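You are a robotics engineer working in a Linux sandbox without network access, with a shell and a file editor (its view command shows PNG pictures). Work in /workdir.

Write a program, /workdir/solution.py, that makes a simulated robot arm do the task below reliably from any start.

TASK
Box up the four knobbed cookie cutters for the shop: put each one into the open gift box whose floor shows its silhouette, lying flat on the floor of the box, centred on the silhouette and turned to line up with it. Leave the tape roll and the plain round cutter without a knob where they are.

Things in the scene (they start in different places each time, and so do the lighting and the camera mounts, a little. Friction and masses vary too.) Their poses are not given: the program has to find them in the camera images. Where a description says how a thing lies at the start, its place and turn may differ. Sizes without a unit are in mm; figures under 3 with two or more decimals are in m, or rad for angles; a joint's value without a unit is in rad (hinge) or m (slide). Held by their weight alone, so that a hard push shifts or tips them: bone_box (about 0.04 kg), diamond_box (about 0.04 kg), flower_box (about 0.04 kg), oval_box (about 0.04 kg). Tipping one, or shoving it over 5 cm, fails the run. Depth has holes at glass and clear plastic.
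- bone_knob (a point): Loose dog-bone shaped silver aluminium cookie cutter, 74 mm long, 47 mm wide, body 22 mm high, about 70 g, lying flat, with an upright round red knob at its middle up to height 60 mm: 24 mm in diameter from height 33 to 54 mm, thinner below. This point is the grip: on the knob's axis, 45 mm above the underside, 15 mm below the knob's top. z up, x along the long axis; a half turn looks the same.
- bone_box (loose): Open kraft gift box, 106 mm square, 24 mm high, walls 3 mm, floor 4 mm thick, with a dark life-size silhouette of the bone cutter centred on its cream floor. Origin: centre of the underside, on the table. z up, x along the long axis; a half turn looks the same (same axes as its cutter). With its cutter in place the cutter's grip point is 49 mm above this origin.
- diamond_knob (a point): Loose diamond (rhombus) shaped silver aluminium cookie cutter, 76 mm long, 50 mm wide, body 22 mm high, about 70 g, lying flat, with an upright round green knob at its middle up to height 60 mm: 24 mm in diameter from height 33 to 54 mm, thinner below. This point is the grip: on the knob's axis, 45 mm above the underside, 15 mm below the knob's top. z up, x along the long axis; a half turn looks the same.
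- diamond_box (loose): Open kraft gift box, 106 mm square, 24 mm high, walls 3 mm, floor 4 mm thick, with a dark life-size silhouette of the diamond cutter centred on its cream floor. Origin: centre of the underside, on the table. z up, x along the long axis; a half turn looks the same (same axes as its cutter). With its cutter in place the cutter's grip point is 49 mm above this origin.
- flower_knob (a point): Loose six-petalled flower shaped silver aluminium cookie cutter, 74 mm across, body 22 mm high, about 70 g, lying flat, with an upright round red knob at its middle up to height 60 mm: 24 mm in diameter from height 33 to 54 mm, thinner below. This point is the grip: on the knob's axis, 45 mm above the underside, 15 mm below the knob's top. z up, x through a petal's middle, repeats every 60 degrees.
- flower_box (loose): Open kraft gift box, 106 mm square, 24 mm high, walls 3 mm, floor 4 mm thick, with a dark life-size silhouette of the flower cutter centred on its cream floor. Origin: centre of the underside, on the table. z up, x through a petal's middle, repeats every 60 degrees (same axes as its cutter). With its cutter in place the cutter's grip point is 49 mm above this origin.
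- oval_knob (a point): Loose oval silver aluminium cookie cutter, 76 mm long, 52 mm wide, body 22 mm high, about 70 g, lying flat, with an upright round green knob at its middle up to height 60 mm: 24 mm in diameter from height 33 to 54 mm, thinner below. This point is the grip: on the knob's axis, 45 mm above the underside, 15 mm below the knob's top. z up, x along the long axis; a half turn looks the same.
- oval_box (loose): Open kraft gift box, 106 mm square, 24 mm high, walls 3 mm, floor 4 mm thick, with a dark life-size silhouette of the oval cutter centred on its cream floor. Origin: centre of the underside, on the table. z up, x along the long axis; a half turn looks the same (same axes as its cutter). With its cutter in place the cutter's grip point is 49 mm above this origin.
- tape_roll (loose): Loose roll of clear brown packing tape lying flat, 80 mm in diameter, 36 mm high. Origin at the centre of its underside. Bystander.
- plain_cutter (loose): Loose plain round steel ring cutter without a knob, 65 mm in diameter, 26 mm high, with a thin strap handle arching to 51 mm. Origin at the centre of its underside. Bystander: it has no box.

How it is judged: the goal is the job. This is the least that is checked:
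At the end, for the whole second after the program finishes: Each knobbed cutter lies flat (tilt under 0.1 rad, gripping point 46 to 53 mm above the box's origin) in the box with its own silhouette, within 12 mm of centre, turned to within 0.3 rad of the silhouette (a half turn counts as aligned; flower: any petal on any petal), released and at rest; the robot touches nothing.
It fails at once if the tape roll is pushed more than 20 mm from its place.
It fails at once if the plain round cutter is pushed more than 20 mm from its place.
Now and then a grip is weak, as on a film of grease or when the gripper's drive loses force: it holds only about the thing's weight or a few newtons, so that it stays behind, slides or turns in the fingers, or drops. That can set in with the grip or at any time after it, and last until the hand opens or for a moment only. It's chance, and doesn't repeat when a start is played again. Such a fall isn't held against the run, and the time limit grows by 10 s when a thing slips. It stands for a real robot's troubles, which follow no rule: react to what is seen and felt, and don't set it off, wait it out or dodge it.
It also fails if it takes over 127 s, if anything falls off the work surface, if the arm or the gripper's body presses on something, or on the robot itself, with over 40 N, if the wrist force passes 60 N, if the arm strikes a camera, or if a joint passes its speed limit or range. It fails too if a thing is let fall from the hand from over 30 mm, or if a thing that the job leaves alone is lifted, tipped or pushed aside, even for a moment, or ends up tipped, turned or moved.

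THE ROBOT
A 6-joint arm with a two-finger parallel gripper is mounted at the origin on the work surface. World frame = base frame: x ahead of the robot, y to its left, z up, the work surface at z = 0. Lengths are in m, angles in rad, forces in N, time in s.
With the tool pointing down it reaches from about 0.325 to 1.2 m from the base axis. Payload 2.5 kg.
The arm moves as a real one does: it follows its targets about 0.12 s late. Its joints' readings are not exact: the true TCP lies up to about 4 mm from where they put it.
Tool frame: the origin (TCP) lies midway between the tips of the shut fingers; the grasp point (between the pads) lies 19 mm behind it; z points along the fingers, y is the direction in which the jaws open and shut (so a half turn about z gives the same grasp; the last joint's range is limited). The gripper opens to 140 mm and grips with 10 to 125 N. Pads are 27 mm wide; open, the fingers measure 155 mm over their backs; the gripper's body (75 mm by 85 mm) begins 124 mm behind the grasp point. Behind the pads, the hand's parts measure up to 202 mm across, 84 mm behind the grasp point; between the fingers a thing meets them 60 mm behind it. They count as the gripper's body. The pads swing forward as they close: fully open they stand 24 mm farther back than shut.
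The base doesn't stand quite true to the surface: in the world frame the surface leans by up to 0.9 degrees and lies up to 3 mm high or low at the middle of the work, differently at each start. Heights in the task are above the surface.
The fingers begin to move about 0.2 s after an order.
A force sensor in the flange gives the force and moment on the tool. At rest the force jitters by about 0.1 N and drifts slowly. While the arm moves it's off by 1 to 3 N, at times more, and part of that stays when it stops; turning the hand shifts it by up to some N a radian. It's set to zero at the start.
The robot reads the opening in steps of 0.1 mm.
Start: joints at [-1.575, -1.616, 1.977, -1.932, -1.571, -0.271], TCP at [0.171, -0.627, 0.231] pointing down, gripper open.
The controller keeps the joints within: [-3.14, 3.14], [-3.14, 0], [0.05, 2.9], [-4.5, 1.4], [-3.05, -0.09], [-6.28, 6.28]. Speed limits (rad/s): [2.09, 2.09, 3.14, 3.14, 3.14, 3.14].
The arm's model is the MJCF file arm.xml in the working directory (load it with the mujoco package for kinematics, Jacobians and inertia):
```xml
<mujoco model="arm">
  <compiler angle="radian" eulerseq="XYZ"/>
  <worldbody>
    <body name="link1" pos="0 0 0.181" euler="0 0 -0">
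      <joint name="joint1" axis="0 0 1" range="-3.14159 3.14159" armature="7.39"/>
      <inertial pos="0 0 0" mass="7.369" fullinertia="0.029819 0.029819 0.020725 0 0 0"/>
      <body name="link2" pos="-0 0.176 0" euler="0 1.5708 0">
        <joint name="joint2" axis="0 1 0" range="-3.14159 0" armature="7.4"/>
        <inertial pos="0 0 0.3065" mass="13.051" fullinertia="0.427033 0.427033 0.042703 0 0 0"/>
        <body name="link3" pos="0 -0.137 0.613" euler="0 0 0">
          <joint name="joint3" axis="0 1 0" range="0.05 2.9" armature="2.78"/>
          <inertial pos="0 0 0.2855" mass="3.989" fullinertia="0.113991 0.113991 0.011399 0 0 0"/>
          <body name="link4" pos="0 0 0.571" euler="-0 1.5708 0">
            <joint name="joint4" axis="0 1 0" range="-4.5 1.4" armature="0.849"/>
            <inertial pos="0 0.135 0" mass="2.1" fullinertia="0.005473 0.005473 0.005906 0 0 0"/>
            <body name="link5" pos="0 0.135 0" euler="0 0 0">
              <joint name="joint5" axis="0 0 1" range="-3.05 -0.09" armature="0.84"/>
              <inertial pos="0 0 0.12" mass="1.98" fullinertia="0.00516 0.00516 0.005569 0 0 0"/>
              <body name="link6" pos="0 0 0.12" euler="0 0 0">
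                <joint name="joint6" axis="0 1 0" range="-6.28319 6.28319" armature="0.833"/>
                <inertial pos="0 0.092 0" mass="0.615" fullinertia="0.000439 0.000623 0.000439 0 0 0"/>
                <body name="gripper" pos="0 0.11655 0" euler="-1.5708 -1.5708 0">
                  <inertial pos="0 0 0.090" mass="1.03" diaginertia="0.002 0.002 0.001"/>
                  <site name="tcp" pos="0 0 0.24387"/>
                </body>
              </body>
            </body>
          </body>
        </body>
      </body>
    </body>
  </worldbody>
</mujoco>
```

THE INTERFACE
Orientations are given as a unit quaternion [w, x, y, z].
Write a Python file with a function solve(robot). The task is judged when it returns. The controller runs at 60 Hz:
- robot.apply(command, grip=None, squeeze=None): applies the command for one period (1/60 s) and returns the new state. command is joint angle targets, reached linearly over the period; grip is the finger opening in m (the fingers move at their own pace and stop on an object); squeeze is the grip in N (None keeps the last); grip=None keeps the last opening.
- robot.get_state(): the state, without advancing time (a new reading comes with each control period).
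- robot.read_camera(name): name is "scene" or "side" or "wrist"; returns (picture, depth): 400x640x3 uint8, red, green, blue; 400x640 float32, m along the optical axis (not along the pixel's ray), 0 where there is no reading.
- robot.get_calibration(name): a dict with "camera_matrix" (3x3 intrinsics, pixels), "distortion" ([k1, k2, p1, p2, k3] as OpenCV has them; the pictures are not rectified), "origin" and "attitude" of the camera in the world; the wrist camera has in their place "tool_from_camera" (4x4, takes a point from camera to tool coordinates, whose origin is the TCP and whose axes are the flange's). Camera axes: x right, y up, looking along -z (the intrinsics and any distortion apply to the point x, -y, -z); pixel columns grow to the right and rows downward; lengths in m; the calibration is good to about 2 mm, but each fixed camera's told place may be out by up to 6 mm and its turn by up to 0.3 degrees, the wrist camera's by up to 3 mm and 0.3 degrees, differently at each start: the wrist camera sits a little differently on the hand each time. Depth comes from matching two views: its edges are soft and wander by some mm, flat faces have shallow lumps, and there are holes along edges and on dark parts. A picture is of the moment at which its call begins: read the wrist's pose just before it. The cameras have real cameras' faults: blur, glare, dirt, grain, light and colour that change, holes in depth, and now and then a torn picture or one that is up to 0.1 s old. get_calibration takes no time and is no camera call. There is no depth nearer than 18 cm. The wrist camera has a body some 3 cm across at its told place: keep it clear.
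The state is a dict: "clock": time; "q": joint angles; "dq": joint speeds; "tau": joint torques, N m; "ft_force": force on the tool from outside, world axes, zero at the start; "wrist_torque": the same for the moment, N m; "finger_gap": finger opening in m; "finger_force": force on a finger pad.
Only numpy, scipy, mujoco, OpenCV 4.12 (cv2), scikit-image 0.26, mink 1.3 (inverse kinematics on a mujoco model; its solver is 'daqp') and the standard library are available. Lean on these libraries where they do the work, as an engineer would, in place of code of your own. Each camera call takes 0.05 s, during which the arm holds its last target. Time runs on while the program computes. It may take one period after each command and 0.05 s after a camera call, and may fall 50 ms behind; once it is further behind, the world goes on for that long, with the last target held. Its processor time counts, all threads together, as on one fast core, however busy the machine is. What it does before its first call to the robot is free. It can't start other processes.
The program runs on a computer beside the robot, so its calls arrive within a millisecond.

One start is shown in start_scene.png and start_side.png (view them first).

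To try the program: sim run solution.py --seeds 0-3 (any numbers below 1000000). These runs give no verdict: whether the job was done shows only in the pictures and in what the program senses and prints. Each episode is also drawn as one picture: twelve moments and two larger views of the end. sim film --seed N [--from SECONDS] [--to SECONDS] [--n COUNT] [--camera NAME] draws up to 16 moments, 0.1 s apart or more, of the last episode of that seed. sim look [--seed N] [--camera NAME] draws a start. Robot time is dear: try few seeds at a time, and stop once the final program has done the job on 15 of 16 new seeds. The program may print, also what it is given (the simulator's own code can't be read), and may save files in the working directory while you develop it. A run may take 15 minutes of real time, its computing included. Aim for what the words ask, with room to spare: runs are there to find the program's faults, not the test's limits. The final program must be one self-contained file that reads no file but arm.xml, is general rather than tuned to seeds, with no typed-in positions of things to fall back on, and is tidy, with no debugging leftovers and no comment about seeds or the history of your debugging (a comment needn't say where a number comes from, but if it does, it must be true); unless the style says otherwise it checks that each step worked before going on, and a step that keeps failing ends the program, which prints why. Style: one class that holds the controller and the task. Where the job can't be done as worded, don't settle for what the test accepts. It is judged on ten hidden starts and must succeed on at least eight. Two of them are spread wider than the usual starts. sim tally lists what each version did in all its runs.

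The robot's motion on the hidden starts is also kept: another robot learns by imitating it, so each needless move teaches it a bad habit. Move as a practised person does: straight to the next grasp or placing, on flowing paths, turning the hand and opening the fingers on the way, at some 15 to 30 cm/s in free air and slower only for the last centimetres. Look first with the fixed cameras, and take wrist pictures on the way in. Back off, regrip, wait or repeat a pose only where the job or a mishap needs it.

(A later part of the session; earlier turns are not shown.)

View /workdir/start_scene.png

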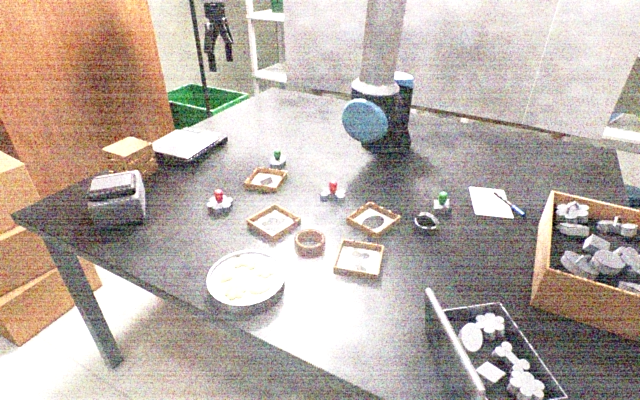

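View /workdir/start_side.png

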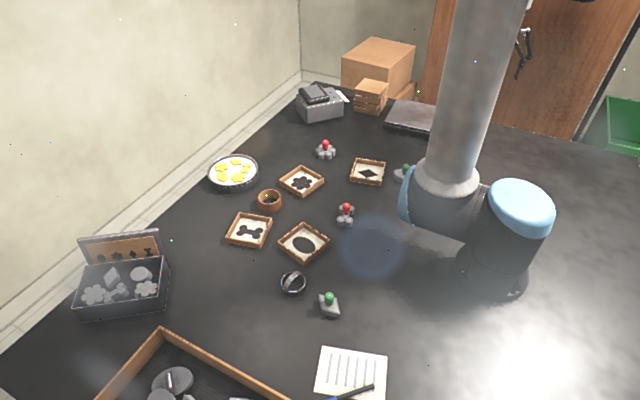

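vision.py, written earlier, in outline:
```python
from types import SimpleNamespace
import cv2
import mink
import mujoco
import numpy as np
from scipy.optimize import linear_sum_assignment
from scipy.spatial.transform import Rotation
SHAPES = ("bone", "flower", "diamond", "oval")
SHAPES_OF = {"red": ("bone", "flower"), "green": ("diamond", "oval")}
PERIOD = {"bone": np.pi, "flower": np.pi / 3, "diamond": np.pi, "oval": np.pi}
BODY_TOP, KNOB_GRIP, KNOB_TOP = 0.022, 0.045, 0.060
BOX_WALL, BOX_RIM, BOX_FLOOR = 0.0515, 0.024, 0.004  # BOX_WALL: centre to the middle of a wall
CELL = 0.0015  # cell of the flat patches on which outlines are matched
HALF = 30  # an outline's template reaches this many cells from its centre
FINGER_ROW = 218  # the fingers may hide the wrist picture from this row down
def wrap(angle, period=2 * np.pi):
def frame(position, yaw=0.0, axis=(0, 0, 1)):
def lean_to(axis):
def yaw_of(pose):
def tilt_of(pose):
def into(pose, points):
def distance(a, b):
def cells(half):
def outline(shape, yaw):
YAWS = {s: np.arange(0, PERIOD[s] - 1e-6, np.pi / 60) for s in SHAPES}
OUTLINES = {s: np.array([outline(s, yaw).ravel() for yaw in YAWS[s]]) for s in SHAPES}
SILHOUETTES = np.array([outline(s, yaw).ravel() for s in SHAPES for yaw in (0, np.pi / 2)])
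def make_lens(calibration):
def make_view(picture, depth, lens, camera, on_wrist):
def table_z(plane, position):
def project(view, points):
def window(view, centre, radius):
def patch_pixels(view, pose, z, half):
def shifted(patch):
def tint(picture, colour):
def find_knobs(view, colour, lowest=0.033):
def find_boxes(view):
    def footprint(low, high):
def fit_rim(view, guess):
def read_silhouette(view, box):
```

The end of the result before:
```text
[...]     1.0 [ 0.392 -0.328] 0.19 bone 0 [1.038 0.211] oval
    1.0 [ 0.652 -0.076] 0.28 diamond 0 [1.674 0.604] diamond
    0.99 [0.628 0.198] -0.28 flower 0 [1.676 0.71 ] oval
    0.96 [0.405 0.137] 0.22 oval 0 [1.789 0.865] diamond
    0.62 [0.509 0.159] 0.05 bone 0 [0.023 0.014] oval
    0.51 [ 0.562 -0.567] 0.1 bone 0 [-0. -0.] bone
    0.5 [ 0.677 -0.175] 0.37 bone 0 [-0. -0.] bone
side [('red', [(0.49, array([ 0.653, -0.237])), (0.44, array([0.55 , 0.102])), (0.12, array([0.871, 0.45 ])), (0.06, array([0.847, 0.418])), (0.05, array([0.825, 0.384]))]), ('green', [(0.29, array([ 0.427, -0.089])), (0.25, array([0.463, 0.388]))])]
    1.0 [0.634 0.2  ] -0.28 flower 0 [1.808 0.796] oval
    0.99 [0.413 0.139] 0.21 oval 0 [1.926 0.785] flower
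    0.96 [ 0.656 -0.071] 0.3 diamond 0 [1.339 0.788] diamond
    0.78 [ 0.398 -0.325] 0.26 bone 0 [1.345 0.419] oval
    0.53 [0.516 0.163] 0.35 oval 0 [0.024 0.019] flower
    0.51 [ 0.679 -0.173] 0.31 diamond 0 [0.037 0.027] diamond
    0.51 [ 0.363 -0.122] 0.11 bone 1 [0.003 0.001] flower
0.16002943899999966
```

```bash
cd /workdir; cat > t2.py <<'E'
from vision import *
import pickle,glob,time
np.set_printoptions(precision=4,suppress=True,linewidth=170)
for f in sorted(glob.glob('data/w_*.pkl')):
    d=pickle.load(open(f,'rb'));L=make_lens(d['cal']);out=[];print('==')
    for k,(s,T,im,dp) in enumerate(d['shots']):
        t0=time.process_time();v=make_view(im,dp,L,T@d['cal']['tool_from_camera'],True);t1=time.process_time()
        for c in SHAPES_OF:
            t2=time.process_time();ks=find_knobs(v,c);t3=time.process_time()
            for st,p in ks:
                t4=time.process_time();r=fit_cutter(v,frame([*p[:2],table_z(v.plane,p)]),SHAPES_OF[c]);t5=time.process_time()
                if r: out.append(f"{r.shape} {k} {st:.2f} {r.pose[:2,3]} knob-{(p-r.pose[:3,3])} dz {r.pose[2,3]-table_z(v.plane,p):.4f} yaw {yaw_of(r.pose):.2f} tilt {tilt_of(r.pose):.2f} seen {r.seen:.2f} q {r.quality:.2f} t {t1-t0:.3f} {t3-t2:.3f} {t5-t4:.3f}")
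                else: out.append(f'none {k} {st:.2f} {p}')
        for st,b in find_boxes(v):
            t4=time.process_time();r=fit_rim(v,b)
            if r is None or st<.65: continue
            e=read_silhouette(v,r);t5=time.process_time();kk=np.argsort(-e.ravel());out.append(f"box {SHAPES[kk[0]//2]} {k} {st:.2f} {r[:3,3]} {yaw_of(r):.2f} {e.ravel()[kk[:2]]} {t5-t4:.3f}")
    print('\n'.join(sorted(out)))
E
OMP_NUM_THREADS=1 python t2.py
cat > t3.py <<'E'
from vision import *
import pickle,glob
d=pickle.load(open(sorted(glob.glob('data/g_*.pkl'))[5],'rb'))
cal=d['side']['cal'];cam=np.eye(4);cam[:3,:3]=Rotation.from_quat(cal['attitude'],scalar_first=True).as_matrix();cam[:3,3]=cal['origin']
v=make_view(*d['side']['ims'][0],make_lens(cal),cam,False)
P=v.points[v.height>0];h=v.height[v.height>0]
for x in np.arange(.15,1,.05): print('%.2f'%x,' '.join('%3d'%(1000*np.max(h[(abs(P[:,0]-x)<.025)&(abs(P[:,1]-y)<.025)],initial=0)) for y in np.arange(-.7,.7,.05)))
E
python t3.py
```

```text
==
bone 6 0.21 [0.5568 0.0822] knob-[ 0.0046 -0.0063  0.0567] dz -0.0001 yaw 1.78 tilt 0.02 seen 0.72 q 0.87 t 0.010 0.011 0.010
bone 7 0.30 [0.5562 0.0825] knob-[ 0.0031 -0.0003  0.0576] dz -0.0001 yaw 1.78 tilt 0.01 seen 0.78 q 0.89 t 0.012 0.008 0.011
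bone 8 0.29 [0.5559 0.0834] knob-[0.0032 0.0013 0.0566] dz -0.0003 yaw 1.78 tilt 0.01 seen 0.78 q 0.88 t 0.010 0.010 0.010
box bone 2 0.67 [ 0.6358 -0.0344  0.0047] -0.33 [0.9623 0.1675] 0.009
box bone 3 1.00 [ 0.6363 -0.0345  0.0041] -0.33 [1.4847 0.3574] 0.009
box bone 4 1.00 [ 0.6362 -0.0339  0.0034] -0.33 [0.8424 0.2792] 0.010
box bone 5 1.00 [ 0.6365 -0.0335  0.0032] -0.33 [1.791  0.4054] 0.009
box bone 6 0.69 [ 0.6372 -0.0327  0.0028] -0.33 [1.8809 0.3892] 0.007
box diamond 0 0.74 [ 0.5637 -0.3554  0.0022] 0.17 [0.8903 0.4794] 0.010
box diamond 1 0.96 [ 0.5639 -0.3552  0.0006] 0.17 [1.2557 0.5948] 0.010
box diamond 2 1.00 [ 0.5646 -0.3547  0.0001] 0.17 [2.27  0.689] 0.010
box diamond 3 0.80 [ 0.5654 -0.354  -0.0003] 0.17 [2.0711 0.5969] 0.009
box flower 5 0.67 [0.647  0.2109 0.0065] -0.35 [1.1581 0.5126] 0.009
box flower 6 1.00 [0.6466 0.2113 0.006 ] -0.34 [1.4022 0.7034] 0.011
box flower 7 1.00 [0.6467 0.2117 0.0055] -0.34 [1.9073 0.8387] 0.010
box flower 8 1.00 [0.6465 0.2121 0.0054] -0.34 [2.2675 0.8398] 0.009
diamond 1 0.18 [ 0.5198 -0.1856] knob-[ 0.0003 -0.0082  0.0511] dz -0.0002 yaw 1.26 tilt 0.03 seen 0.59 q 0.91 t 0.012 0.005 0.017
diamond 3 0.10 [ 0.52   -0.1843] knob-[ 0.0067 -0.0049  0.0571] dz -0.0001 yaw 1.20 tilt 0.04 seen 0.58 q 0.86 t 0.012 0.005 0.013
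diamond 4 0.11 [ 0.5209 -0.1831] knob-[0.0075 0.0027 0.0532] dz -0.0002 yaw 1.20 tilt 0.01 seen 0.59 q 0.91 t 0.010 0.010 0.012
diamond 5 0.25 [ 0.5206 -0.1826] knob-[0.0049 0.0028 0.0543] dz -0.0002 yaw 1.20 tilt 0.02 seen 0.57 q 0.91 t 0.012 0.006 0.013
diamond 6 0.33 [ 0.5198 -0.1828] knob-[0.0049 0.0075 0.0483] dz -0.0003 yaw 1.15 tilt 0.02 seen 0.59 q 0.91 t 0.010 0.008 0.013
==
bone 3 0.54 [0.59   0.0836] knob-[-0.0014 -0.0051  0.0543] dz -0.0002 yaw 1.10 tilt 0.03 seen 0.57 q 0.87 t 0.009 0.006 0.010
bone 4 0.50 [0.5899 0.0869] knob-[ 0.0002 -0.0065  0.0564] dz -0.0000 yaw 1.05 tilt 0.02 seen 0.56 q 0.87 t 0.009 0.006 0.010
bone 5 0.50 [0.5903 0.0881] knob-[ 0.0001 -0.0065  0.0572] dz -0.0001 yaw 1.10 tilt 0.02 seen 0.55 q 0.87 t 0.010 0.006 0.011
bone 6 0.44 [0.5907 0.0881] knob-[ 0.     -0.0033  0.0584] dz -0.0004 yaw 1.10 tilt 0.02 seen 0.73 q 0.88 t 0.010 0.006 0.011
bone 7 0.45 [0.5909 0.0885] knob-[ 0.     -0.0002  0.0583] dz -0.0002 yaw 1.10 tilt 0.01 seen 0.75 q 0.90 t 0.009 0.006 0.011
bone 8 0.43 [0.591 0.089] knob-[0.     0.0013 0.0583] dz -0.0004 yaw 1.10 tilt 0.01 seen 0.74 q 0.91 t 0.010 0.006 0.012
box bone 8 0.86 [0.4591 0.1251 0.0049] -0.19 [1.5108 0.2945] 0.009
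box diamond 1 0.79 [ 0.6066 -0.1142  0.0029] 0.24 [1.6512 0.5701] 0.010
box diamond 2 1.00 [ 0.6073 -0.1142  0.0027] 0.23 [1.7563 0.5431] 0.010
box diamond 3 1.00 [ 0.6078 -0.1137  0.0024] 0.24 [1.4083 0.5249] 0.009
box diamond 4 1.00 [ 0.6088 -0.1124  0.0023] 0.24 [1.1343 0.4362] 0.010
box diamond 5 0.92 [ 0.609  -0.1117  0.0022] 0.23 [1.2913 0.4694] 0.009
box diamond 6 0.66 [ 0.6098 -0.1109  0.0022] 0.23 [1.6143 0.5817] 0.008
box flower 0 0.81 [ 0.4858 -0.2896  0.0003] -0.15 [0.9268 0.4877] 0.009
box flower 3 1.00 [ 0.4897 -0.2878 -0.0004] -0.15 [1.8726 0.7237] 0.010
box flower 4 0.74 [ 0.4899 -0.287  -0.0004] -0.14 [1.4802 0.5578] 0.008
box oval 4 0.67 [0.7054 0.1277 0.0057] 0.05 [1.5506 0.4998] 0.008
box oval 5 0.89 [0.7051 0.1279 0.0057] 0.05 [1.7573 0.4995] 0.009
box oval 6 0.87 [0.7055 0.1283 0.0055] 0.05 [1.6509 0.6311] 0.009
diamond 4 0.30 [ 0.4743 -0.1484] knob-[ 0.0047 -0.0003  0.0564] dz -0.0003 yaw 1.10 tilt 0.02 seen 0.60 q 0.92 t 0.009 0.006 0.011
diamond 5 0.31 [ 0.4756 -0.1484] knob-[0.003  0.0013 0.0558] dz -0.0003 yaw 1.10 tilt 0.01 seen 0.61 q 0.90 t 0.010 0.006 0.012
diamond 6 0.33 [ 0.4754 -0.1477] knob-[0.0031 0.0028 0.054 ] dz -0.0005 yaw 1.10 tilt 0.01 seen 0.60 q 0.91 t 0.010 0.007 0.012
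none 1 0.06 [ 0.3226 -0.5748  0.0303]
none 2 0.19 [ 0.4747 -0.1616  0.0593]
==
bone 4 0.23 [ 0.4099 -0.1337] knob-[0.0049 0.0002 0.0553] dz -0.0001 yaw 1.88 tilt 0.02 seen 0.86 q 0.89 t 0.010 0.007 0.011
bone 5 0.28 [ 0.4102 -0.1328] knob-[0.0047 0.0016 0.0526] dz -0.0003 yaw 1.88 tilt 0.01 seen 0.88 q 0.87 t 0.010 0.007 0.010
bone 6 0.34 [ 0.4092 -0.1332] knob-[0.0066 0.0047 0.0532] dz -0.0001 yaw 1.94 tilt 0.03 seen 0.85 q 0.88 t 0.010 0.006 0.010
box bone 6 0.66 [0.5514 0.1961 0.0007] -0.16 [0. 0.] 0.008
box bone 7 1.00 [0.4339 0.0358 0.0023] 0.20 [1.0564 0.3224] 0.009
box bone 8 1.00 [0.4338 0.0361 0.0024] 0.21 [1.4854 0.3038] 0.010
box diamond 3 1.00 [ 0.672  -0.0169 -0.0001] -0.09 [1.8962 0.6644] 0.009
box diamond 4 1.00 [ 0.672  -0.0164 -0.0001] -0.09 [1.6764 0.5712] 0.011
box diamond 5 0.83 [ 0.6722 -0.0162 -0.0001] -0.08 [1.5665 0.58  ] 0.009
box oval 0 1.00 [ 0.4728 -0.377   0.0019] -0.05 [2.414  0.7271] 0.010
box oval 1 0.93 [ 0.4735 -0.3756  0.0019] -0.05 [2.0377 0.6968] 0.010
box oval 2 1.00 [ 0.4737 -0.3747  0.0021] -0.06 [1.9716 0.6577] 0.009
box oval 3 1.00 [ 0.4737 -0.3741  0.0022] -0.06 [1.0733 0.6165] 0.010
flower 1 0.54 [ 0.5892 -0.2103] knob-[-0.0013 -0.0046  0.0576] dz -0.0002 yaw 0.84 tilt 0.01 seen 0.74 q 0.91 t 0.011 0.007 0.011
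flower 2 0.52 [ 0.5894 -0.2098] knob-[ 0.0003 -0.003   0.0581] dz -0.0003 yaw 0.84 tilt 0.01 seen 0.75 q 0.92 t 0.010 0.006 0.011
flower 3 0.46 [ 0.5896 -0.2095] knob-[0.0001 0.     0.0585] dz -0.0002 yaw 0.84 tilt 0.01 seen 0.79 q 0.92 t 0.011 0.008 0.012
flower 4 0.46 [ 0.5902 -0.2079] knob-[0.0002 0.0031 0.0576] dz -0.0002 yaw 0.84 tilt 0.01 seen 0.75 q 0.91 t 0.010 0.007 0.011
flower 5 0.48 [ 0.5887 -0.2081] knob-[0.0017 0.0047 0.0565] dz -0.0002 yaw 0.84 tilt 0.01 seen 0.62 q 0.92 t 0.010 0.007 0.013
none 4 0.07 [ 0.3023 -0.2118  0.0381]
oval 5 0.32 [0.5529 0.0371] knob-[ 0.0018 -0.0045  0.0583] dz -0.0001 yaw 1.99 tilt 0.01 seen 0.60 q 0.93 t 0.010 0.005 0.012
oval 6 0.28 [0.5532 0.0389] knob-[ 0.0017 -0.0015  0.058 ] dz -0.0001 yaw 1.99 tilt 0.01 seen 0.72 q 0.94 t 0.010 0.005 0.011
oval 7 0.21 [0.5527 0.039 ] knob-[0.0035 0.0031 0.0578] dz -0.0001 yaw 1.99 tilt 0.02 seen 0.72 q 0.94 t 0.010 0.005 0.014
oval 8 0.25 [0.5528 0.0381] knob-[0.0032 0.0046 0.0574] dz -0.0001 yaw 1.99 tilt 0.01 seen 0.73 q 0.93 t 0.010 0.005 0.011
0.15 502 514 531 547 568 584 574 589 608 608 630 645 657 539 652 698 697   4   4   5   7   7   6  12   0   0   0   0
0.20   0   0   0   0   0   0   0   0   0   0   0   0   0  17 480 697 697   5   4   5   4   5   5  12  10   0   0   0
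0.25   0   0   0   0   0   0   0   0   0   0 568 559 595 618 643 683   5   6   4   3   5   6   6   6   6   0   0   0
0.30   0   0   0   0  26 485 170 519 525 547 142 168 188  35   6   5   8   5   6   6   8   6   4   7   4 107   0   0
0.35 410 143 444  84 470   4   7  27  36  20  30  12   5   5   4   3   1  17  17  13  21  18  33   3  13 108  64   0
0.40  54  52  46  46   3   5   4   5   3   3   4   4   5   2   5   5   6  14  19  10  22  51  46   4  13 107  66   0
0.45  56  54  53  52  26   4   2   6   6   5   1   9  27  17   3   4   5   8  17  19  24  29  17   5   8 105  66 102
0.50  42  45  44  43  13  21  21  22   9  15  25  21  28  26   3   4   5  48  60   7   6   4   4   6   8 107  91 104
0.55 105 109 101   0  13  19  12  21  14  38  57  25  53  54   5   2  23  37  47   4  20  20   4   4  10 106  95  99
0.60 106 109 106   5  18  17  14  14  10  15  18  13  43  21   7  16  61   5   5   6  19  20  19   5   8 104 108 107
0.65 103 105 105   9   8   0   0   1   2  15  19  16  10   4   5  19  44  12   5   6  19   6  17   4   3  74  86  85
0.70  90  80  64  88  92 104   3   7   6  18  21  17   3   5   4   3   5   7   5   4  17  17  19  57  60  16  21  19
0.75  21  46  79  91 110 113 112   4   4  13  17  19  32  39  37  33   8   6   4   5  30 130  59  59  61   6   7   6
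0.80  25  45  70  95  99 114 112   0   5   5   3  18  37  37  37  39   7   5   1   4 100 129  88  57  61  38   5   3
0.85  19  23   0   0 101 110  70   1   3   4   3  22  34  42  41  40   4   7   4  25  77 130 125  57  61  59   5   4
0.90  14   0   0  12  64   3   3   8  11   7   4  14  30  39  34  33   5   6   5  10  22 124 129  55  57  59   6   3
0.95   0   0  11  11   4   1   3   7   7   8   0   3  12  15  14   5   5   2   2   8  45 122 126  52  41  30   6   4
```

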